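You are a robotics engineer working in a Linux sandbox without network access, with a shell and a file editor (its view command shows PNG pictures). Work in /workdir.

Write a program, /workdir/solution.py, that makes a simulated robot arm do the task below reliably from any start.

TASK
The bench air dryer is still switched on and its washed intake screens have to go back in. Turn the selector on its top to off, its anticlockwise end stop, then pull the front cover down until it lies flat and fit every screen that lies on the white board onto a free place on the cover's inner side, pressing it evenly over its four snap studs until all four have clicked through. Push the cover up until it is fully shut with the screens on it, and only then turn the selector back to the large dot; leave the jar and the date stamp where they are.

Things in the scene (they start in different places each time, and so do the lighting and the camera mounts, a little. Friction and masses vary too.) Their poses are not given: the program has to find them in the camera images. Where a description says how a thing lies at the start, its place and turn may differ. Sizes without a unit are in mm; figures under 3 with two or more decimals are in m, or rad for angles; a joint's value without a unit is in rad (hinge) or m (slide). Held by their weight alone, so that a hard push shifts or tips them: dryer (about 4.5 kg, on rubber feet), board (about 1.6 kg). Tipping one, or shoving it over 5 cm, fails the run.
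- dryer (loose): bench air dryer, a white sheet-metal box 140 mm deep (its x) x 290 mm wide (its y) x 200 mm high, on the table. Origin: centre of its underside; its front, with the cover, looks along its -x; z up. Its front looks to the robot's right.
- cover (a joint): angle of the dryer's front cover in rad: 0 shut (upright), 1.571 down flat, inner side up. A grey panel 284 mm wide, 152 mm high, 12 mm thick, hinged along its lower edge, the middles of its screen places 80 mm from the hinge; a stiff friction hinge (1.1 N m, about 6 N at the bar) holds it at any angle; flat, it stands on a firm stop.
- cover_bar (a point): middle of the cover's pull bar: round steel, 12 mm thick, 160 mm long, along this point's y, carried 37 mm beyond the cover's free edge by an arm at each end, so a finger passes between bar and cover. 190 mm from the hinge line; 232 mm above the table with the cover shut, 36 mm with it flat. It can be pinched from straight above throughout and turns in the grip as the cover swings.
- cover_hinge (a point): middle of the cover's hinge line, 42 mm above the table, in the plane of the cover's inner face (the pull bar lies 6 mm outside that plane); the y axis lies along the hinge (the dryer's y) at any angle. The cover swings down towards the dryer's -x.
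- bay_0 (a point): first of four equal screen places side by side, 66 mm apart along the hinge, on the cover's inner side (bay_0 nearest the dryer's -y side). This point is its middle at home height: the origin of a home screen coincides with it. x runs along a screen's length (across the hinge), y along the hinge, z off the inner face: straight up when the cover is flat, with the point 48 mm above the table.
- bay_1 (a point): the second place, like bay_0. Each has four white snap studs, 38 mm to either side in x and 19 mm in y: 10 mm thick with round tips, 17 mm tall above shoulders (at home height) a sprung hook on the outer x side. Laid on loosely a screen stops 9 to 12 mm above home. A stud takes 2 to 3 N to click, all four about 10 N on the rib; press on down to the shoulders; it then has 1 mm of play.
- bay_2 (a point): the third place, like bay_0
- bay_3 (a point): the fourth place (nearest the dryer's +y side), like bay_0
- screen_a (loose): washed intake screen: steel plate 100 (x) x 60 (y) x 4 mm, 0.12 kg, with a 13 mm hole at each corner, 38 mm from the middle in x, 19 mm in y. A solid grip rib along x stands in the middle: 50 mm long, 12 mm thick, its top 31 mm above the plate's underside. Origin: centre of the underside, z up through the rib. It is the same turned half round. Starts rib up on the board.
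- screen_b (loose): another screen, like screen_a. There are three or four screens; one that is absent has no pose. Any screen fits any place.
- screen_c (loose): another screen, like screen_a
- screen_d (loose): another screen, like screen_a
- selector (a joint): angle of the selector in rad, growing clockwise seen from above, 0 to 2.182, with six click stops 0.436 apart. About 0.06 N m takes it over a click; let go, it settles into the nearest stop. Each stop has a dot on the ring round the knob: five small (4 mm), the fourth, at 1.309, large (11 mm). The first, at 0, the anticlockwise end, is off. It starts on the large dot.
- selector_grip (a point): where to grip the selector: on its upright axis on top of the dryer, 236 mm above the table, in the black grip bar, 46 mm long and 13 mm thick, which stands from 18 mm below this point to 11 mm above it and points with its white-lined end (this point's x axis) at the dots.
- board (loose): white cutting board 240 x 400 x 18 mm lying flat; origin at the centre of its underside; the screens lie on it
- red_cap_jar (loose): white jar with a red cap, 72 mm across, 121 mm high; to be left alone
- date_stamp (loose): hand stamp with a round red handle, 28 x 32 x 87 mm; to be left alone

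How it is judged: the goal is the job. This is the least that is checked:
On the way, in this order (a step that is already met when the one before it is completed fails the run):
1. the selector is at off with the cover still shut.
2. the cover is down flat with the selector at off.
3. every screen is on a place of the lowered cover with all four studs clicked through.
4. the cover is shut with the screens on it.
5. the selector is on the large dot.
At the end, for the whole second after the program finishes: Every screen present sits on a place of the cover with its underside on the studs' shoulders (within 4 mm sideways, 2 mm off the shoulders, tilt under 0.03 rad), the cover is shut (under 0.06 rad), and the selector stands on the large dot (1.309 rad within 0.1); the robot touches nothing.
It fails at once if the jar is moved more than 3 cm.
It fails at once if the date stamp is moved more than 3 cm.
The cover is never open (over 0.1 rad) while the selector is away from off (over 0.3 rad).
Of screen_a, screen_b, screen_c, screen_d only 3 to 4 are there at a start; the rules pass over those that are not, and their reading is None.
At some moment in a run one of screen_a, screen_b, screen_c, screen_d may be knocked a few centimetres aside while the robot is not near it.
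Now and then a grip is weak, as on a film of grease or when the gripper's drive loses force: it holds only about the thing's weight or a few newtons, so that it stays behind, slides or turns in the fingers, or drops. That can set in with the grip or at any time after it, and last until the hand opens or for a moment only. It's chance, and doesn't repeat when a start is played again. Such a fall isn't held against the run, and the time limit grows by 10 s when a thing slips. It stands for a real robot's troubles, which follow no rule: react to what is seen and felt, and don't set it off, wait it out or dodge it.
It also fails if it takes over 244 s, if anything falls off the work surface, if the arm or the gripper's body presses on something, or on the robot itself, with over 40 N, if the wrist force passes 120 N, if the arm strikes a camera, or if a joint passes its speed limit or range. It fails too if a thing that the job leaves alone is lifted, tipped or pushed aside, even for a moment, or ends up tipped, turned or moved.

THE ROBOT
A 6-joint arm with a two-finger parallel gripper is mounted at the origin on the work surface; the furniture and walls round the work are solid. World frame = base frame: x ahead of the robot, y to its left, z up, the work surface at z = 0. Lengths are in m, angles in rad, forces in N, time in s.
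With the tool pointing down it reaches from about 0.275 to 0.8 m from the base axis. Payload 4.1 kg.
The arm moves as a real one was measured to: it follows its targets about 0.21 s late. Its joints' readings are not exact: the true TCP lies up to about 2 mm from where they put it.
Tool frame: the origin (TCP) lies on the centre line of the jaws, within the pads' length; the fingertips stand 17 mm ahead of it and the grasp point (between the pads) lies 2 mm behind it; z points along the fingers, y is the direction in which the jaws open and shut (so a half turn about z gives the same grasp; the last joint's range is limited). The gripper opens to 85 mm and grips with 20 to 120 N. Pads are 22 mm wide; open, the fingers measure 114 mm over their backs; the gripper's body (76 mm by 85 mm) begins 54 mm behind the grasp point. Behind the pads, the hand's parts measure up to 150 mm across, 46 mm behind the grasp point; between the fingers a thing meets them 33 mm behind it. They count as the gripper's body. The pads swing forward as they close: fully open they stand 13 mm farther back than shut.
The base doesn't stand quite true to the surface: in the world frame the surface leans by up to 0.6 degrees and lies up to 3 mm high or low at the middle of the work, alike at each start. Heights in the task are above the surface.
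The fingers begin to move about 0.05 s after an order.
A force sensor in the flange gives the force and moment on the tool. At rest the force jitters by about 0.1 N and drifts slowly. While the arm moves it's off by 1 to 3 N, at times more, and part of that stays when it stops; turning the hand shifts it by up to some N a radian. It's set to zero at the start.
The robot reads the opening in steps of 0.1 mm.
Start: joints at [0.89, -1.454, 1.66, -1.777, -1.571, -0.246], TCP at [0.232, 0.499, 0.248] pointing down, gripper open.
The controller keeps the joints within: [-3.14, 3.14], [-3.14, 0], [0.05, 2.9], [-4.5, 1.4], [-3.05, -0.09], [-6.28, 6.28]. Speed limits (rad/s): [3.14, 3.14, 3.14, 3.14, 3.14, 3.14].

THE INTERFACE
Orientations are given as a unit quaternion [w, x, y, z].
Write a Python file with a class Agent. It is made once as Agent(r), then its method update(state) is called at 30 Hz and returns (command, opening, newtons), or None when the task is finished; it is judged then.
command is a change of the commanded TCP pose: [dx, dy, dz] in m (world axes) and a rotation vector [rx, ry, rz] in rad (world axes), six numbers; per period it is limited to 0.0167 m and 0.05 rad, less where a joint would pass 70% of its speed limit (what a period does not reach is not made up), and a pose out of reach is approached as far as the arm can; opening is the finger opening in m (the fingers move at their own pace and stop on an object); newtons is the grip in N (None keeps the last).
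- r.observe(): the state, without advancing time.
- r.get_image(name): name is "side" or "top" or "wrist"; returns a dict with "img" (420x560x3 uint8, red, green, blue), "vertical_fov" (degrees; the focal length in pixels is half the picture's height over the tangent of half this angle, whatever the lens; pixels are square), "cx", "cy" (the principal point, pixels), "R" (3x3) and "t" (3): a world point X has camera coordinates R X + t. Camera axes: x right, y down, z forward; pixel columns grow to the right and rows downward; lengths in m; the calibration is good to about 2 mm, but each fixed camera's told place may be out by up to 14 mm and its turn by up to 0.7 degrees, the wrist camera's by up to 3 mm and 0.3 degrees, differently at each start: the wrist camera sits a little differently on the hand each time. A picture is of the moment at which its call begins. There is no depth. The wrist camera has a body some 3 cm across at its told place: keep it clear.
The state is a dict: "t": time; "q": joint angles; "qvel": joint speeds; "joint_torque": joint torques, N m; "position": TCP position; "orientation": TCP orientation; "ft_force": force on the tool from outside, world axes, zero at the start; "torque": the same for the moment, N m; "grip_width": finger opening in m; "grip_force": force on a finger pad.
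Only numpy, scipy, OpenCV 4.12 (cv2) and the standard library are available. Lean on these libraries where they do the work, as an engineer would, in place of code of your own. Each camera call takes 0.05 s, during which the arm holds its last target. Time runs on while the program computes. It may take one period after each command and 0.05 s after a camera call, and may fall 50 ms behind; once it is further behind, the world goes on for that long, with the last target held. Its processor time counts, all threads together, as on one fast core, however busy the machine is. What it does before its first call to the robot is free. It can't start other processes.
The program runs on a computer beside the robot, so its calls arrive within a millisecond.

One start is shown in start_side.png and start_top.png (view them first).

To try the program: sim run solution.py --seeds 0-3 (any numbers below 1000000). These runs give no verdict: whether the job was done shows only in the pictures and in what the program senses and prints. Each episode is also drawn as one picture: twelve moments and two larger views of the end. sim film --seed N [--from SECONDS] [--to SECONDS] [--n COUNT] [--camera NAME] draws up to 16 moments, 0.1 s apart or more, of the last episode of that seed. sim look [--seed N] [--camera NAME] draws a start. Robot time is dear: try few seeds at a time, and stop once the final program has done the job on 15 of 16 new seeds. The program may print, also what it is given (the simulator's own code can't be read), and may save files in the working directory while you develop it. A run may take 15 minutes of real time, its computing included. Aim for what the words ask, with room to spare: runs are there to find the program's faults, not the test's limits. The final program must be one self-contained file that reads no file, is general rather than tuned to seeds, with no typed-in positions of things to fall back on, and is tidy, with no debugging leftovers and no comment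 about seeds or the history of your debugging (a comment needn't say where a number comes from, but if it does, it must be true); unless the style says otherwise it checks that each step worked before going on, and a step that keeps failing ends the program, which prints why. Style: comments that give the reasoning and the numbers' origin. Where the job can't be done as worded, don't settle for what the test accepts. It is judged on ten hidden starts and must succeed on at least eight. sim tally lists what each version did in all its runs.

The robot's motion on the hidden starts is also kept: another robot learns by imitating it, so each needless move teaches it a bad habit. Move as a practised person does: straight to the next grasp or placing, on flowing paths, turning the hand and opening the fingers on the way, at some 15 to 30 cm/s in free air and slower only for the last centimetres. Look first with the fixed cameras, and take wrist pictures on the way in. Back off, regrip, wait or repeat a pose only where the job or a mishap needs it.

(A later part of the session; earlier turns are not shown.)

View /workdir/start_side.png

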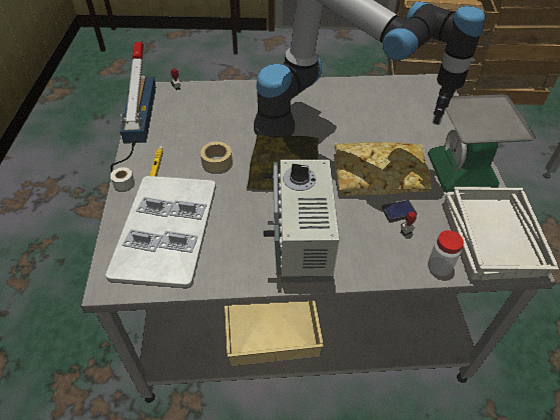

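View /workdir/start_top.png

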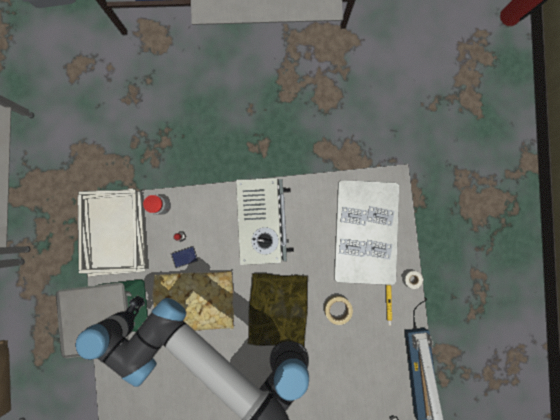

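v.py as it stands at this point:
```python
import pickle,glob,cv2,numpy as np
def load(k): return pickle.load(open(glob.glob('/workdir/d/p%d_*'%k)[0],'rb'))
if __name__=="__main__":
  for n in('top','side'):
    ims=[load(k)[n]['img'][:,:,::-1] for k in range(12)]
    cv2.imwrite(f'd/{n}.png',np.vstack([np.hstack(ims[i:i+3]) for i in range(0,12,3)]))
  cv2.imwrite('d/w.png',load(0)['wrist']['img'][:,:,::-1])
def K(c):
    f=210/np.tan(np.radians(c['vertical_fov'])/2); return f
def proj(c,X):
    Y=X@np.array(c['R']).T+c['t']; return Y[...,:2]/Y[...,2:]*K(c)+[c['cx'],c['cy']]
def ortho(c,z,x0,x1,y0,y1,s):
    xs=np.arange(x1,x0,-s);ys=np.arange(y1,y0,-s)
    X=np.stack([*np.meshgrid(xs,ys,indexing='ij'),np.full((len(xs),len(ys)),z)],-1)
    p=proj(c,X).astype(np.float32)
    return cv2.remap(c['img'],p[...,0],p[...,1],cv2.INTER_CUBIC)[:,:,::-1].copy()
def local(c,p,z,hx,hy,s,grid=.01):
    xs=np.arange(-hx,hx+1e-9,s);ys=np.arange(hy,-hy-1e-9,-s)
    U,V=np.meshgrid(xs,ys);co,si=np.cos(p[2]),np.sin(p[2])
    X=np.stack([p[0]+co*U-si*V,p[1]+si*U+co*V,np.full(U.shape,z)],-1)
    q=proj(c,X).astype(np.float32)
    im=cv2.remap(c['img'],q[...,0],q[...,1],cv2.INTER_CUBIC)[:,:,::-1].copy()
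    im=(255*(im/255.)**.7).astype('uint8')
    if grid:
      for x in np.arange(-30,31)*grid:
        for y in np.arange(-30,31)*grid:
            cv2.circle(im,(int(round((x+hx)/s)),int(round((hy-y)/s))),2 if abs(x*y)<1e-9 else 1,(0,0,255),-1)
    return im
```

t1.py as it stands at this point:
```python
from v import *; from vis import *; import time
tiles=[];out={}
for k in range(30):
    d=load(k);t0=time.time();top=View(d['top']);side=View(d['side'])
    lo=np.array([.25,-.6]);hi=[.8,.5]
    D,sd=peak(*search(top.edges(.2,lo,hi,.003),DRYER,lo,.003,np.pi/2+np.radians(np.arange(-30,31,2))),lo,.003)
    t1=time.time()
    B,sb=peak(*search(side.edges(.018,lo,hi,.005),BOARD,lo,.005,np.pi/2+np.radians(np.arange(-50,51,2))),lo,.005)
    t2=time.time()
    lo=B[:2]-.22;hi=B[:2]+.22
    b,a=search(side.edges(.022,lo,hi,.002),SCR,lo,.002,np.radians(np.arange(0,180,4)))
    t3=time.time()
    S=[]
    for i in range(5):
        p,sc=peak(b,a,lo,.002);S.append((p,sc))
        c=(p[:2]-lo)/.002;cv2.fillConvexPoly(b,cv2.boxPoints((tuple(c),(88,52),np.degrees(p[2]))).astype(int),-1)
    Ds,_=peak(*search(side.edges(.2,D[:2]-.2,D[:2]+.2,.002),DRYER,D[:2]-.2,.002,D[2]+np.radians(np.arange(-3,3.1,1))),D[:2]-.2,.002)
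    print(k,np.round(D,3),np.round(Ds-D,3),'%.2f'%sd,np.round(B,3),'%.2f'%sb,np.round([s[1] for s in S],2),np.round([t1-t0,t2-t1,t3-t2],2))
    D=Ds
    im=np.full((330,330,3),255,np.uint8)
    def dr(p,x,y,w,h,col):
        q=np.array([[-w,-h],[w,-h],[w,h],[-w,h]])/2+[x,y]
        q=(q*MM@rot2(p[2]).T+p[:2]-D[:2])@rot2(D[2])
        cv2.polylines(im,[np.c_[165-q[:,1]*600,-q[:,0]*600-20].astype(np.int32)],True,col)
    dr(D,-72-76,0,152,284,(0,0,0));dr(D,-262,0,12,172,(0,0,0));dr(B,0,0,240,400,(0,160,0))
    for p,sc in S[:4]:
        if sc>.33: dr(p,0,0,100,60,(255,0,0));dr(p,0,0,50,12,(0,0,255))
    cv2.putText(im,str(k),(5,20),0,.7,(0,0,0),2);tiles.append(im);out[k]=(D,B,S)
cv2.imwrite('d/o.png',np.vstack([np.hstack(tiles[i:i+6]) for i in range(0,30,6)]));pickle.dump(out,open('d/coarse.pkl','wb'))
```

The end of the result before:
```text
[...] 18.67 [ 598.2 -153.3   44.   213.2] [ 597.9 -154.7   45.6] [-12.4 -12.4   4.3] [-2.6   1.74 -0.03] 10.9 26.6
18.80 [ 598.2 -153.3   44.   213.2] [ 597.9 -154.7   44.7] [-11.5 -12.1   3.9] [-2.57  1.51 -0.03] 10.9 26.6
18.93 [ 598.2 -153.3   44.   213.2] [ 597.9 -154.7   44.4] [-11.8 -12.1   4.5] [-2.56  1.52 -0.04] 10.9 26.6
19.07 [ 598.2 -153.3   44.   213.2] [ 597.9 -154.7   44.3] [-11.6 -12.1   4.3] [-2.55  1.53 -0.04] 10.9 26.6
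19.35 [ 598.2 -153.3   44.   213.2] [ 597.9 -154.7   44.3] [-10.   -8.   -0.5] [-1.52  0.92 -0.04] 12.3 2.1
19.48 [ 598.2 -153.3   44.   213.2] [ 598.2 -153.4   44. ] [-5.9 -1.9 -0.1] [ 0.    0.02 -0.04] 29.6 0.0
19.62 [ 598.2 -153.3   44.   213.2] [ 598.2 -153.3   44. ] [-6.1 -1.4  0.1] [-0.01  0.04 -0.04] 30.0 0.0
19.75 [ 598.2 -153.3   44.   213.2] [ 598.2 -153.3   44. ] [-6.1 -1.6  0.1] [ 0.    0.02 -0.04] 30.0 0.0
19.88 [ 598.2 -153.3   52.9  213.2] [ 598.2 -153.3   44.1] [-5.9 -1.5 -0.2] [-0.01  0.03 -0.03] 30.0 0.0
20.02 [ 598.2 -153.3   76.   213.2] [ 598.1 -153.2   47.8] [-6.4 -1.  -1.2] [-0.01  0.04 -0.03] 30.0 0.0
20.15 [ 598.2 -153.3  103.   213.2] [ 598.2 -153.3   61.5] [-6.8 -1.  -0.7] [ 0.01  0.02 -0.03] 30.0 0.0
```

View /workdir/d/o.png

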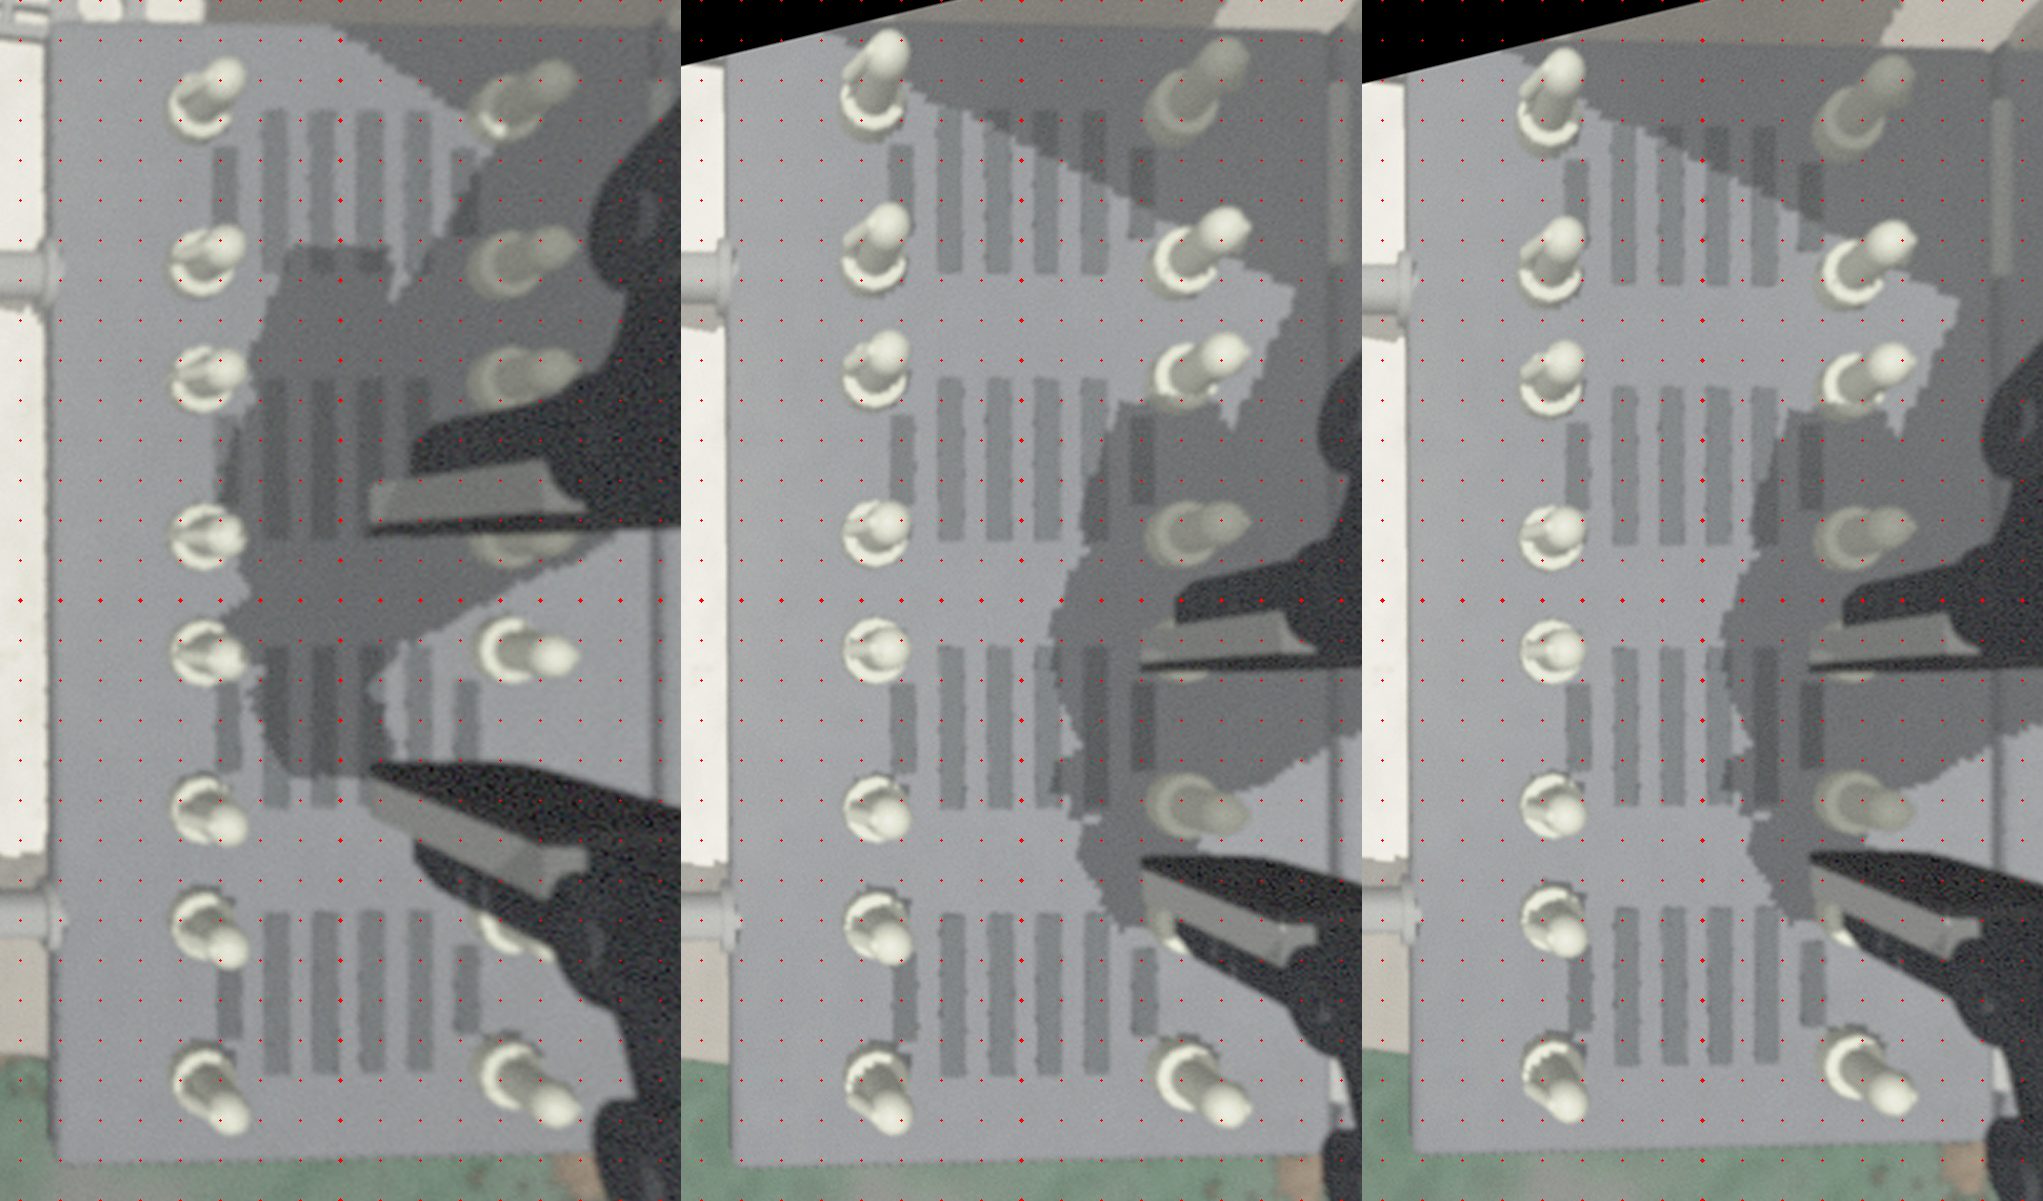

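```bash
cd /workdir; cat > p1.py <<'E'
"""Refit the intake screens of a bench air dryer.

Selector off, cover down, screens snapped on, cover shut, selector back to the large dot.
The fixed cameras find things roughly; the wrist camera fits edge models to them on the way
in; the force sensor takes up the last millimetre or two and feels the stops.

Poses are 4x4 matrices. Sizes come from the task description unless marked "measured", which
means read off rectified wrist pictures or force logs.
"""
import cv2
import numpy as np
from scipy import fft
from scipy.optimize import least_squares
from scipy.spatial.transform import Rotation

cv2.setNumThreads(1)  # the time of all threads counts, so more of them gain nothing

MM = 1e-3
DT = 1 / 30
norm = np.linalg.norm


class Failed(Exception):
    """A step that keeps failing; the program ends and prints the message."""


# ---------------------------------------------------------------------------- poses

def pose(x=0.0, y=0.0, z=0.0, turn=(0, 0, 0)):
    T = np.eye(4)
    T[:3, :3] = Rotation.from_rotvec(turn).as_matrix()
    T[:3, 3] = x, y, z
    return T


def flat_pose(x, y, z, yaw):
    return pose(x, y, z, (0, 0, yaw))


def inverse(T):
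    return np.linalg.inv(T)


def apply(T, points):
    return np.asarray(points) @ T[:3, :3].T + T[:3, 3]


def yaw_of(T):
    return np.arctan2(T[1, 0], T[0, 0])


def tilt_of(T):
    return np.arccos(np.clip(T[2, 2], -1, 1))


def raised(T, height):
    return pose(z=height) @ T


def apart(A, B):
    """Distance between two poses as seen from above."""
    return norm(A[:2, 3] - B[:2, 3])


# ---------------------------------------------------------------------------- edge models
# A model has one row per edge point: position (m), normal towards the brighter side, tangent.
# The builders take millimetres.

def line(a, b, normal, step):
    a, b = np.array(a, float), np.array(b, float)
    length = norm(b - a)
    count = max(1, round(length / step))
    points = a + np.outer((np.arange(count) + 0.5) / count, b - a)
    return np.c_[points * MM, np.tile(np.r_[normal, (b - a) / length], (count, 1))]


def rectangle(x, y, z, size_x, size_y, step, bright=False):
    out = -1 if bright else 1
    u, v = size_x / 2, size_y / 2
    return np.vstack(
        [line((x - u, y + s * v, z), (x + u, y + s * v, z), (0, s * out, 0), step) for s in (-1, 1)]
        + [line((x + s * u, y - v, z), (x + s * u, y + v, z), (s * out, 0, 0), step) for s in (-1, 1)])


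def disc(x, y, z, radius, count, bright=False):
    a = (np.arange(count) + 0.5) * 2 * np.pi / count
    out = np.c_[np.cos(a), np.sin(a), 0 * a]
    return np.c_[(out * radius + (x, y, z)) * MM, -out if bright else out, np.cross(out, (0, 0, 1))]


def rod(a, b, radius, eye, step):
    """The two outlines of a bright round rod as seen from the point eye."""
    side = np.cross(np.subtract(b, a), np.subtract(eye, a))
    side /= norm(side)
    return np.vstack([line(a + s * radius * side, b + s * radius * side, -s * side, step) for s in (-1, 1)])


def ball(centre, radius, eye, count):
    """The outline of a bright ball as seen from the point eye."""
    sight = np.subtract(eye, centre)
    u = np.cross(sight, (0, 1, 0))
    v = np.cross(sight, u)
    axes = np.array([u / norm(u), v / norm(v), sight / norm(sight)])
    model = (disc(0, 0, 0, radius, count, True).reshape(-1, 3) @ axes).reshape(-1, 9)
    model[:, :3] += np.multiply(centre, MM)
    return model


# Dryer top (measured): seven dark vent slots and the selector's ring with its dots.
KNOB = (-17.0, 68.5)
OFF_HEADING = np.radians(62.5)  # of the pointer at off, from the dryer's x axis
LARGE_DOT = 1.309
VENTS = np.vstack([rectangle(12.5, -9 - 16 * i, 200, 75, 5.5, 4) for i in range(7)])
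DRYER_ROUGH = np.vstack([VENTS, disc(*KNOB, 200, 27, 50), rectangle(0, 0, 200, 140, 290, 8, True)])
DRYER_FINE = np.vstack([VENTS, disc(*KNOB, 200, 46, 60)] + [
    disc(KNOB[0] + 38 * np.cos(a), KNOB[1] + 38 * np.sin(a), 200, 2, 8)
    for a in OFF_HEADING - 0.436 * np.array([0, 1, 2, 4, 5])])
POINTER = rectangle(11.5, 0, 247, 21, 3.5, 1, True)  # the white line, from the knob's axis

BOARD = rectangle(0, 0, 18, 240, 400, 8, True)

# Screen: outline and holes, darker than the board; its 24 small windows are measured.
HOLES = [(x, y) for x in (-38, 38) for y in (-19, 19)]
SCREEN = np.vstack([rectangle(0, 0, 4, 100, 60, 3)] + [disc(x, y, 4, 6.5, 16, True) for x, y in HOLES])
WINDOWS = np.vstack([rectangle(x, s * y, 4, 9.4, 4.6, 5, True)
                     for x in (-19.2, -6.4, 6.4, 19.2) for y in (12, 18, 24) for s in (-1, 1)])

# Cover frame: on the hinge, the dryer's axes when flat, inner face at z = 0.
HINGE = (-0.072, 0.0, 0.042)  # in the dryer's frame; x is measured
FLAT = np.pi / 2
BAR = np.array([-0.190, 0.0, -0.006])
BAY_Y = (-99, -33, 33, 99)
PANEL = np.vstack([line((-152, -140, 0), (-152, 140, 0), (-1, 0, 0), 6)]
                  + [line((-150, s * 142, 0), (-10, s * 142, 0), (0, s, 0), 6) for s in (-1, 1)])
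BAY_MARKS = [np.vstack(  # what a screen hides (measured): six dark slots, four white shoulders
    [rectangle(-80 + x, y, 0, 6, 22 if abs(x) == 30 else 40, 5) for x in range(-30, 31, 12)]
    + [disc(-80 + u, y + v, 6, 8, 12, True) for u, v in HOLES]) for y in BAY_Y]


def stud_tips(eye):
    return np.vstack([ball((-80 + u, y + v, 18), 5, eye, 12) for y in BAY_Y for u, v in HOLES])


def pull_bar(eye):
    return np.vstack([rod((-190, -72, -6), (-190, 72, -6), 6, eye, 3)]
                     + [rod((-182, y, -6), (-157, y, -6), 6, eye, 2) for y in (-80, 80)])


# Outline of the dark, fully open pads in the tool frame: tips 17 - 13 mm ahead of the TCP.
PADS = np.vstack([edge for s in (-1, 1) for edge in (
    line((-8, s * 42.7, 4), (9, s * 42.7, 4), (0, -s, 0), 1),
    line((-11, s * 42.7, 1), (-11, s * 42.7, -14), (0, -s, 0), 1),
    line((11, s * 44, 4), (11, s * 48, 4), (0, 0, 1), 0.4))])


# ---------------------------------------------------------------------------- vision

class View:
    """One picture. It is kept as log brightness, so an edge is as strong in shadow as in light."""

    def __init__(self, shot):
        height = shot["img"].shape[0]
        f = height / 2 / np.tan(np.radians(shot["vertical_fov"]) / 2)
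        self.K = np.array([[f, 0, shot["cx"]], [0, f, shot["cy"]], [0, 0, 1]])
        self.R = np.array(shot["R"], float)
        self.eye = -self.R.T @ shot["t"]
        grey = cv2.cvtColor(shot["img"], cv2.COLOR_RGB2GRAY).astype(np.float32)
        self.log = cv2.GaussianBlur(np.log(grey + 12), (0, 0), 0.6)  # +12 tames the noise in black
        self.visible = np.zeros(grey.shape, np.uint8)
        self.visible[4:-4, 4:-4] = 1

    def pixels(self, points):
        h = (points - self.eye) @ (self.K @ self.R).T
        return (h[..., :2] / np.maximum(h[..., 2:], 1e-3)).astype(np.float32)

    def eye_in(self, T):
        """The camera's place in the frame T, in mm."""
        return apply(inverse(T), self.eye) / MM

    def hide(self, points):
        """Leave out what lies behind the convex hull of these world points."""
        cv2.fillConvexPoly(self.visible, cv2.convexHull(self.pixels(points).astype(np.int32)), 0)

    def slopes(self, model, T, offsets):
        """The model's visible points in the world, and the brightness slope (per pixel) at
        the given offsets (m) along their normals."""
        points = apply(T, model[:, :3])
        keep = cv2.remap(self.visible, self.pixels(points[None]), None, cv2.INTER_NEAREST)[0] > 0
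        if not keep.any():
            return np.zeros((0, 9)), np.zeros((0, len(offsets)))
        edges = np.c_[points, model[:, 3:6] @ T[:3, :3].T, model[:, 6:] @ T[:3, :3].T][keep]
        uv = self.pixels(edges[:, None, :3] + offsets[:, None] * edges[:, None, 3:6])
        step = (uv[:, -1] - uv[:, 0])[:, None]
        step /= 2 * norm(step, axis=2, keepdims=True) + 1e-6
        ahead, behind = (cv2.remap(self.log, uv + s * step, None, cv2.INTER_CUBIC,
                                   borderMode=cv2.BORDER_REPLICATE) for s in (1, -1))
        return edges, ahead - behind

    def fit(self, model, T, slack, reaches, signed=True):
        """Refine the pose T of a model; returns it and the share of edge points that agree.

        slack: how far T may be out (x, y, z in mm, then turns in mrad, in its own axes).
        reaches: how far (mm) each round looks for an edge. signed=False takes edges of either
        contrast, for things seen against an unknown background."""
        slack = np.array(slack) * 1e-3
        start, moved, agree = T, np.zeros(6), 0.0
        for reach in reaches:
            offsets = np.linspace(-reach, reach, 17) * MM
            edges, slope = self.slopes(model, T, offsets)
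            visible = len(edges)
            slope = slope if signed else abs(slope)
            k = slope.argmax(axis=1)
            found = (k > 0) & (k < 16) & (slope.max(axis=1) > 0.015)  # about twice the noise
            if found.sum() < 12:
                return start, 0.0
            edges, slope, k = edges[found], slope[found], k[found]
            a, b, c = (slope[np.arange(len(k)), k + i] for i in (-1, 0, 1))
            shift = offsets[k] + (offsets[1] - offsets[0]) * (a - c) / (2 * (a - 2 * b + c) - 1e-9)
            # Each edge found spans a plane with the camera, and the model's point belongs in it.
            seen = edges[:, :3] + shift[:, None] * edges[:, 3:6]
            plane = np.cross(edges[:, 6:], seen - self.eye)
            plane /= norm(plane, axis=1, keepdims=True)
            miss = ((seen - edges[:, :3]) * plane).sum(axis=1)
            J = np.c_[plane @ T[:3, :3], np.cross(edges[:, :3] - T[:3, 3], plane) @ T[:3, :3]] * slack
            # Neighbouring edge points err together, so each is trusted to 2 mm only.
            A = np.vstack([J / (2 * MM), np.eye(6)])
            y = np.r_[miss / (2 * MM), -moved]
            scale = max(0.4, reach / 4) / 2

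            def loss(z, n=len(miss)):  # Cauchy for the edges, plain squares for the prior
                rho = np.array([z, np.ones_like(z), np.zeros_like(z)])
                rho[:2, :n] = np.log1p(z[:n]), 1 / (1 + z[:n])
                return rho

            result = least_squares(lambda x: A @ x - y, np.zeros(6), lambda x: A.copy(), loss=loss,
                                   f_scale=scale, max_nfev=12, ftol=1e-3)
            moved = moved + result.x
            T = start @ pose(*(moved * slack)[:3], (moved * slack)[3:])
            pixel = norm(T[:3, 3] - self.eye) / self.K[0, 0]
            agree = (abs(J @ result.x - miss) < max(0.6 * MM, 0.8 * pixel)).sum() / max(visible, 40)
        return T, agree

    def search(self, model, centre, half, cell, yaws, base=0.0, count=1, signed=True):
        """Find a level model that stands at height base within half (m) of centre, by correlating
        edge directions in a rectified picture. A generator, so that the arm keeps moving; it
        returns up to count (score, pose), best first."""
        size = fft.next_fast_len(int(2 * (half + norm(model[:, :2], axis=1).max()) / cell) + 3)
        corner = np.r_[np.asarray(centre[:2]) - size // 2 * cell, base + model[0, 2]]
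        H = self.K @ self.R @ np.c_[(cell, 0, 0), (0, cell, 0), corner - self.eye]
        flat, shown = (cv2.warpPerspective(image, H, (size, size), flags=cv2.WARP_INVERSE_MAP | cv2.INTER_LINEAR)
                       for image in (self.log, self.visible))
        slope = (cv2.Sobel(flat, -1, 1, 0) + 1j * cv2.Sobel(flat, -1, 0, 1)) / 8
        field = slope / np.sqrt(abs(slope) ** 2 + 0.03 ** 2) * shown  # strong edges all count alike
        power = 1 if signed else 2  # doubling the angle makes opposite contrasts equal
        spectrum = fft.fft2((field ** power).astype(np.complex64))
        points, normals = model[:, 0] + 1j * model[:, 1], model[:, 3] + 1j * model[:, 4]
        best, best_yaw = np.full((size, size), -1.0, np.float32), np.zeros((size, size))
        for i, yaw in enumerate(yaws):
            turn = np.exp(1j * yaw)
            at = np.round(points * turn / cell)
            kernel = np.zeros((size, size), np.complex64)
            np.add.at(kernel, (at.imag.astype(int), at.real.astype(int)), (normals * turn) ** power / len(at))
            score = fft.ifft2(spectrum * fft.fft2(kernel).conj()).real
            best_yaw[score > best] = yaw
            best = np.maximum(best, score)
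            if (i + 1) % max(1, 400000 // size ** 2) == 0:  # some 15 ms of work
                yield
        rows, columns = np.indices(best.shape)
        best[np.maximum(abs(rows - size // 2), abs(columns - size // 2)) * cell > half] = -1
        peaks = []
        for _ in range(count):
            row, column = np.unravel_index(best.argmax(), best.shape)
            x, y = corner[:2] + cell * np.array([column, row])
            peaks.append((best[row, column], flat_pose(x, y, base, best_yaw[row, column])))
            best[np.hypot(rows - row, columns - column) * cell < 0.055] = -1  # under a screen's width
        return peaks

E
cat > t2.py <<'E'
from p1 import *; from v import load; import time,pickle
np.set_printoptions(suppress=True,precision=2,linewidth=200)
def run(g):
    try:
        while True: next(g)
    except StopIteration as e: return e.value
def tool(st):
    T=np.eye(4);T[:3,:3]=Rotation.from_quat(st['orientation'],scalar_first=True).as_matrix();T[:3,3]=st['position'];return T
def six(T): return np.r_[T[:3,3],Rotation.from_matrix(T[:3,:3]).as_rotvec()]*1000
if __name__=='__main__':
  E=[]
  for k in range(30):
    d=load(k);v=View(d['wrist']);T=tool(d['st']);t0=time.process_time()
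    P,q=v.fit(PADS,T,(4,4,4,.01,.01,.01),(6,3,1.5,1));e=six(inverse(T)@P)[:3];E.append(e);t1=time.process_time()
    top,side=View(d['top']),View(d['side'])
    (sd,D),=run(top.search(DRYER_ROUGH,(.5,0),.35,.004,np.pi/2+np.radians(np.arange(-36,37,3))));t2=time.process_time()
    D,qd=top.fit(DRYER_FINE,D,(10,10,.1,.1,.1,50),(5,3))
    (sb,B),=run(side.search(BOARD,apply(D,(-.4,0,0)),.25,.006,yaw_of(D)+np.radians(np.arange(-60,61,3))));t3=time.process_time()
    S=run(side.search(SCREEN,B[:2,3],.19,.002,np.radians(np.arange(0,180,4)),.018,6));t4=time.process_time()
    F=[side.fit(SCREEN,s[1],(4,4,.1,.1,.1,60),(4,3))[1] for s in S]
    print(k,e,'%.2f'%q,'%.2f %.2f %.2f'%(sd,qd,sb),np.array([s[0] for s in S]),np.array(F),np.diff([t0,t1,t2,t3,t4,time.process_time()]))
  print(np.mean(E,0),np.std(E,0))
E
python3 t2.py
```

```text
0 [-0.93  1.35 -3.2 ] 0.83 0.90 0.97 0.95 [0.86 0.81 0.79 0.43 0.43 0.33] [0.74 0.73 0.7  0.66 0.62 0.41] [0.01 0.06 0.04 0.11 0.03]
1 [-0.56 -1.61 -2.72] 0.81 0.91 0.97 0.96 [0.9  0.85 0.76 0.4  0.33 0.31] [0.82 0.71 0.73 0.41 0.39 0.44] [0.01 0.05 0.05 0.1  0.04]
2 [-1.4   0.75 -1.88] 0.80 0.88 0.97 0.80 [0.81 0.77 0.75 0.36 0.32 0.32] [0.89 0.82 0.86 0.4  0.46 0.38] [0.01 0.06 0.04 0.08 0.03]
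3 [ 0.77  0.43 -3.21] 0.76 0.89 0.98 0.94 [0.82 0.81 0.73 0.27 0.26 0.25] [0.76 0.85 0.88 0.31 0.37 0.48] [0.01 0.06 0.04 0.11 0.05]
4 [-1.04  0.53 -0.17] 0.57 0.78 0.89 0.89 [0.82 0.71 0.66 0.36 0.34 0.32] [0.78 0.72 0.69 0.41 0.44 0.33] [0.01 0.1  0.07 0.14 0.05]
5 [ 0.47  1.21 -1.4 ] 0.65 0.90 0.89 0.89 [0.8  0.78 0.77 0.31 0.28 0.28] [0.77 0.76 0.78 0.24 0.53 0.36] [0.01 0.1  0.06 0.15 0.05]
6 [ 0.8   1.37 -4.29] 0.76 0.88 0.88 0.88 [0.79 0.68 0.66 0.32 0.29 0.26] [0.92 0.76 0.73 0.48 0.41 0.36] [0.01 0.09 0.07 0.08 0.03]
7 [ 0.47 -0.42 -2.98] 0.75 0.72 0.97 0.93 [0.83 0.68 0.67 0.35 0.34 0.31] [0.81 0.72 0.67 0.45 0.38 0.34] [0.01 0.06 0.04 0.09 0.03]
8 [ 0.18 -0.66 -2.87] 0.76 0.81 0.87 0.94 [0.64 0.62 0.6  0.34 0.33 0.31] [0.76 0.75 0.71 0.36 0.42 0.38] [0.01 0.06 0.04 0.07 0.04]
9 [ 0.47  1.6  -2.36] 0.82 0.91 0.96 0.92 [0.85 0.82 0.79 0.77 0.37 0.36] [0.9  0.92 0.9  0.92 0.41 0.52] [0.01 0.06 0.04 0.08 0.03]
10 [-1.32 -1.48 -1.15] 0.85 0.83 0.97 0.97 [0.89 0.87 0.85 0.77 0.32 0.31] [0.84 0.85 0.75 0.71 0.45 0.45] [0.01 0.06 0.06 0.08 0.04]
11 [-1.51  1.32 -1.46] 0.77 0.85 0.98 0.93 [0.78 0.76 0.67 0.64 0.34 0.33] [0.71 0.75 0.67 0.62 0.46 0.48] [0.01 0.07 0.06 0.14 0.06]
12 [-0.73  0.17 -4.09] 0.62 0.81 0.90 0.97 [0.79 0.74 0.72 0.7  0.42 0.39] [0.82 0.82 0.82 0.75 0.49 0.39] [0.02 0.11 0.09 0.14 0.05]
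13 [ 0.43  1.87 -2.95] 0.76 0.87 0.94 0.94 [0.76 0.7  0.69 0.36 0.31 0.29] [0.8  0.81 0.74 0.46 0.41 0.45] [0.02 0.12 0.08 0.17 0.06]
14 [-0.88  1.   -2.48] 0.81 0.93 0.98 0.95 [0.85 0.77 0.73 0.34 0.32 0.32] [0.88 0.81 0.71 0.43 0.42 0.46] [0.01 0.12 0.07 0.1  0.04]
15 [ 1.12 -2.26 -3.5 ] 0.81 0.91 0.88 0.94 [0.67 0.65 0.56 0.39 0.36 0.34] [0.71 0.75 0.75 0.38 0.48 0.42] [0.01 0.11 0.09 0.17 0.06]
16 [-0.96 -0.15 -3.3 ] 0.85 0.84 0.92 0.92 [0.79 0.78 0.73 0.37 0.36 0.31] [0.85 0.84 0.84 0.4  0.46 0.46] [0.02 0.11 0.07 0.18 0.05]
17 [ 0.2   0.09 -4.29] 0.69 0.91 0.97 0.96 [0.86 0.81 0.75 0.73 0.36 0.29] [0.71 0.77 0.71 0.62 0.4  0.52] [0.02 0.12 0.08 0.19 0.06]
18 [-0.75  0.81 -4.04] 0.83 0.87 0.95 0.86 [0.85 0.82 0.81 0.7  0.36 0.34] [0.84 0.88 0.81 0.74 0.56 0.37] [0.02 0.12 0.08 0.15 0.03]
19 [-0.48 -1.1  -2.11] 0.87 0.89 0.96 0.89 [0.88 0.88 0.81 0.35 0.34 0.34] [0.95 0.93 0.9  0.48 0.42 0.32] [0.01 0.09 0.07 0.1  0.03]
20 [ 0.45  0.57 -2.91] 0.81 0.82 0.93 0.95 [0.8  0.8  0.77 0.37 0.32 0.31] [0.84 0.78 0.76 0.46 0.5  0.45] [0.01 0.07 0.04 0.1  0.03]
21 [-0.73  0.64 -3.28] 0.63 0.89 0.93 0.92 [0.85 0.83 0.78 0.35 0.34 0.31] [0.83 0.78 0.68 0.51 0.42 0.34] [0.01 0.07 0.05 0.1  0.04]
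22 [-0.3   0.85 -1.63] 0.75 0.81 0.89 0.94 [0.69 0.67 0.63 0.34 0.34 0.33] [0.74 0.67 0.76 0.41 0.37 0.51] [0.01 0.07 0.05 0.1  0.04]
23 [ 0.29  0.7  -4.57] 0.76 0.90 0.91 0.97 [0.64 0.61 0.53 0.36 0.35 0.33] [0.74 0.72 0.62 0.44 0.47 0.49] [0.02 0.11 0.08 0.17 0.06]
24 [ 0.55 -1.7  -1.51] 0.64 0.80 0.88 0.81 [0.72 0.64 0.62 0.38 0.35 0.34] [0.85 0.8  0.82 0.42 0.39 0.51] [0.02 0.11 0.08 0.17 0.06]
25 [-0.64 -1.33 -2.69] 0.87 0.84 0.92 0.96 [0.76 0.68 0.64 0.55 0.34 0.33] [0.64 0.54 0.51 0.59 0.52 0.48] [0.01 0.1  0.07 0.15 0.07]
26 [-1.28 -0.24 -3.1 ] 0.80 0.92 0.94 0.91 [0.84 0.83 0.8  0.34 0.31 0.3 ] [0.89 0.76 0.77 0.49 0.36 0.46] [0.02 0.11 0.07 0.16 0.07]
27 [-1.41  2.33 -1.73] 0.67 0.86 0.94 0.96 [0.86 0.8  0.79 0.32 0.32 0.31] [0.89 0.72 0.76 0.48 0.41 0.44] [0.02 0.11 0.08 0.16 0.06]
28 [-0.17 -0.68 -1.57] 0.74 0.85 0.92 0.94 [0.85 0.8  0.75 0.37 0.32 0.29] [0.89 0.91 0.79 0.42 0.43 0.41] [0.02 0.11 0.08 0.16 0.06]
29 [-0.77  0.65 -3.43] 0.88 0.85 0.94 0.94 [0.75 0.74 0.72 0.32 0.27 0.26] [0.75 0.69 0.66 0.37 0.37 0.35] [0.02 0.1  0.05 0.11 0.03]
[-0.32  0.22 -2.7 ] [0.76 1.14 1.05]
```

```bash
cd /workdir; python3 - <<'E'
s=open('p1.py').read()
a=s.index("# Outline of the dark, fully");b=s.index("# ---------------------------------------------------------------------------- vision")
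s=s[:a]+'''# Outline of the dark, fully open pads in the tool frame (the tips' z = 1.3 mm is measured).
PADS = np.vstack([edge for s in (-1, 1) for edge in (
    line((-8, s * 42.7, 1.3), (9, s * 42.7, 1.3), (0, -s, 0), 1),
    line((-11, s * 42.7, -2), (-11, s * 42.7, -17), (0, -s, 0), 1),
    line((11, s * 44, 1.3), (11, s * 48, 1.3), (0, 0, 1), 0.4))])


'''+s[b:]
open('p1.py','w').write(s)
E
cat > t3.py <<'E'
from t2 import *
for name,seed,ks,D in (('e1',0,(0,1,2,3,4),flat_pose(.517,.0656,0,1.699)),('e2',1,(0,1,4,5,6),flat_pose(.5428,.1028,0,1.784))):
    d=load(seed);T=tool(d['st']);P,q=View(d['wrist']).fit(PADS,T,(4,4,4,.01,.01,.01),(6,3,1.5,1));e=(inverse(T)@P)[:3,3];print('e',e*1000)
    log,ims=pickle.load(open(f'd/{name}.pkl','rb'))
    def V(k):
        v=View(ims[k]);v.eye=v.eye-tool(ims[k]['st'])[:3,:3]@e;return v
    for k in ks:
        A,q=V(k).fit(DRYER_FINE,D,(5,5,3,10,10,20),(5,2.5,1.5));print(k,six(inverse(D)@A),q)
        if k==0: D0=A
    if name=='e1':
      for k in (5,6,7,8):
        S=flat_pose(.426,-.19,.018,-1.464);A,q=V(k).fit(SCREEN,S,(5,5,3,10,10,60),(5,2.5,1.5));print(k,six(inverse(S)@A),q)
C=D0@pose(*HINGE)
for k in (8,9,10,11):
    v=V(k)
    for nm,m in (('marks',np.vstack(BAY_MARKS)),('tips',stud_tips(v.eye_in(C))),('all',np.vstack(BAY_MARKS+[PANEL,stud_tips(v.eye_in(C))]))):
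        t0=time.process_time();A,q=v.fit(m,C@pose(),(4,4,2,8,30,15),(4,2,1.2));print(k,nm,six(inverse(C@pose(-.08))@A@pose(-.08)),q,time.process_time()-t0)
for k in range(30):
    d=load(k);side=View(d['side']);B=pickle.load(open('d/coarse.pkl','rb'))[k][1]
    S=run(side.search(SCREEN,B[:2],.19,.002,np.radians(np.arange(0,180,4)),.018,6));o=[]
    g=np.stack(np.meshgrid(np.linspace(.004,.044,14),np.linspace(.006,.024,7),[.004]),-1).reshape(-1,3)
    for sc,T in S:
        o.append(min(cv2.remap(side.log,side.pixels(apply(T,g*(a,b,1))[None]),None,cv2.INTER_LINEAR).std() for a in(-1,1) for b in (-1,1)))
    print(k,np.array([s[0] for s in S]),np.array(o)*10)
E
python3 t3.py
```

```text
e [-0.87  1.36 -0.7 ]
0 [-0.8  -1.42 -0.93  2.64 -0.07 -1.6 ] 0.9736842105263158
1 [-0.67 -1.22 -1.04  2.02 -0.19 -2.75] 0.95
2 [-2.28 -0.29 -0.42  4.67 -1.92 -2.07] 0.9736842105263158
3 [-2.48  2.37 -0.04  5.66 -1.22 -1.54] 0.95
4 [-2.91  1.67 -0.35  2.62 -1.02 -1.43] 0.9078947368421053
5 [ 2.54  3.59  0.16 -0.85 -0.28  4.39] 0.8647058823529412
6 [2.12 2.1  0.78 0.2  1.96 7.97] 0.7941176470588235
7 [1.47 2.4  0.05 0.1  0.86 6.66] 0.8588235294117647
8 [ 2.21  0.97  1.2  -0.21  4.26  7.27] 0.6941176470588235
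e [-2.31 -1.5  -0.65]
0 [-2.18  1.98 -1.99  2.38 -0.43  0.67] 0.9973684210526316
1 [-1.54  2.68 -1.69  4.73 -2.99 -3.41] 0.7548387096774194
4 [-1.53  1.81 -1.07  5.57 -0.46  2.22] 0.935374149659864
5 [-2.71  2.23 -0.87  3.32  0.43  0.37] 0.9105263157894737
6 [-2.29  1.72 -0.99  1.24 -0.85 -0.23] 0.9394904458598726
8 marks [ 0.22 -0.28  0.08  0.7  -0.01 -2.74] 0.45528455284552843 0.007657047000000139
8 tips [ -1.95  -1.25  -1.9   -0.18 -16.82   3.02] 0.4666666666666667 0.007619363999999962
8 all [-0.14 -0.55 -0.07 -0.09 -4.85 -4.85] 0.47715736040609136 0.009077742999999971
9 marks [ 0.38  1.68  3.79  0.69 28.22  4.12] 0.8142857142857143 0.01578435300000014
9 tips [ 0.57  1.53  3.15  1.25 22.81  3.13] 0.4635416666666667 0.012471917000000055
9 all [ 0.48  1.63  3.59 -0.27 26.55  3.8 ] 0.6710059171597633 0.01801979499999984
10 marks [-0.55  1.06  3.9   1.   30.7   4.42] 0.8553571428571428 0.011078058000000057
10 tips [-0.85  1.13  3.87  0.64 29.16  2.26] 0.40625 0.008434507000000036
10 all [-0.55  1.07  3.86  1.39 29.83  4.6 ] 0.6898203592814371 0.017039738000000026
11 marks [ 0.58  1.07  3.63  1.09 28.19  4.4 ] 0.8494208494208494 0.01769541199999969
11 tips [ 0.39  0.92  3.22  0.73 26.14  2.12] 0.42168674698795183 0.012905581000000055
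11 all [ 0.56  1.01  3.65  1.04 28.56  4.37] 0.6796246648793566 0.01767607399999971
0 [0.88 0.82 0.77 0.44 0.43 0.33] [1.21 1.47 1.28 1.98 0.12 0.17]
1 [0.9  0.85 0.79 0.44 0.34 0.31] [1.39 1.41 1.27 1.79 0.14 0.07]
2 [0.82 0.78 0.73 0.35 0.32 0.29] [1.2  1.13 1.41 0.13 0.49 0.1 ]
3 [0.84 0.84 0.75 0.27 0.25 0.25] [1.74 1.77 1.61 0.41 0.08 0.07]
4 [0.8  0.71 0.68 0.36 0.35 0.32] [1.3  1.56 1.52 0.04 0.05 0.04]
5 [0.79 0.79 0.76 0.33 0.3  0.28] [2.11 1.87 1.88 0.04 0.04 0.38]
6 [0.77 0.69 0.66 0.32 0.3  0.28] [1.06 1.26 1.15 0.15 0.22 0.04]
7 [0.85 0.68 0.66 0.35 0.34 0.32] [1.78 1.86 1.93 0.88 0.01 0.02]
8 [0.62 0.6  0.58 0.33 0.33 0.3 ] [1.23 1.27 1.16 0.84 0.03 0.03]
9 [0.85 0.8  0.79 0.78 0.38 0.35] [0.98 0.88 1.01 1.08 0.03 0.44]
10 [0.9  0.85 0.84 0.77 0.33 0.31] [1.14 0.95 1.11 1.15 0.19 1.2 ]
11 [0.75 0.75 0.65 0.63 0.34 0.33] [0.54 0.62 0.56 0.51 0.91 0.13]
12 [0.79 0.74 0.73 0.69 0.41 0.39] [1.6  1.46 1.47 1.55 0.62 0.03]
13 [0.77 0.7  0.7  0.36 0.32 0.29] [1.25 1.35 1.22 0.1  0.05 1.21]
14 [0.82 0.79 0.76 0.33 0.32 0.32] [2.1  2.24 2.16 0.14 0.13 0.09]
15 [0.66 0.65 0.55 0.39 0.36 0.35] [1.24 1.59 1.33 0.03 0.04 0.03]
16 [0.8  0.78 0.73 0.37 0.36 0.34] [1.3  1.4  1.57 0.03 0.04 0.04]
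17 [0.86 0.78 0.75 0.71 0.36 0.27] [1.21 1.25 1.29 1.23 0.79 0.77]
18 [0.84 0.83 0.79 0.7  0.35 0.34] [1.77 1.8  1.44 1.53 0.87 1.96]
19 [0.88 0.87 0.83 0.36 0.35 0.35] [1.44 1.67 1.61 0.18 0.26 0.18]
20 [0.81 0.8  0.78 0.38 0.32 0.31] [1.9  1.81 1.71 2.44 1.37 2.37]
21 [0.85 0.83 0.79 0.36 0.35 0.33] [1.68 1.66 1.74 1.32 0.09 0.08]
22 [0.7  0.67 0.63 0.34 0.33 0.33] [1.24 1.32 1.21 0.04 0.03 0.11]
23 [0.64 0.62 0.53 0.36 0.35 0.34] [1.32 1.37 1.31 0.56 0.14 0.12]
24 [0.72 0.65 0.62 0.38 0.35 0.34] [1.3  1.41 1.37 0.04 0.03 2.17]
25 [0.75 0.68 0.65 0.58 0.33 0.33] [1.05 0.74 1.02 1.02 1.45 0.39]
26 [0.84 0.83 0.83 0.34 0.3  0.3 ] [1.91 2.09 1.85 0.16 0.33 1.08]
27 [0.85 0.8  0.79 0.33 0.32 0.32] [1.43 1.56 1.25 0.1  0.1  0.11]
28 [0.82 0.82 0.76 0.37 0.32 0.29] [1.1  1.21 1.28 0.13 0.11 0.15]
29 [0.76 0.76 0.73 0.28 0.26 0.26] [1.15 1.32 1.17 0.79 0.11 0.08]
```

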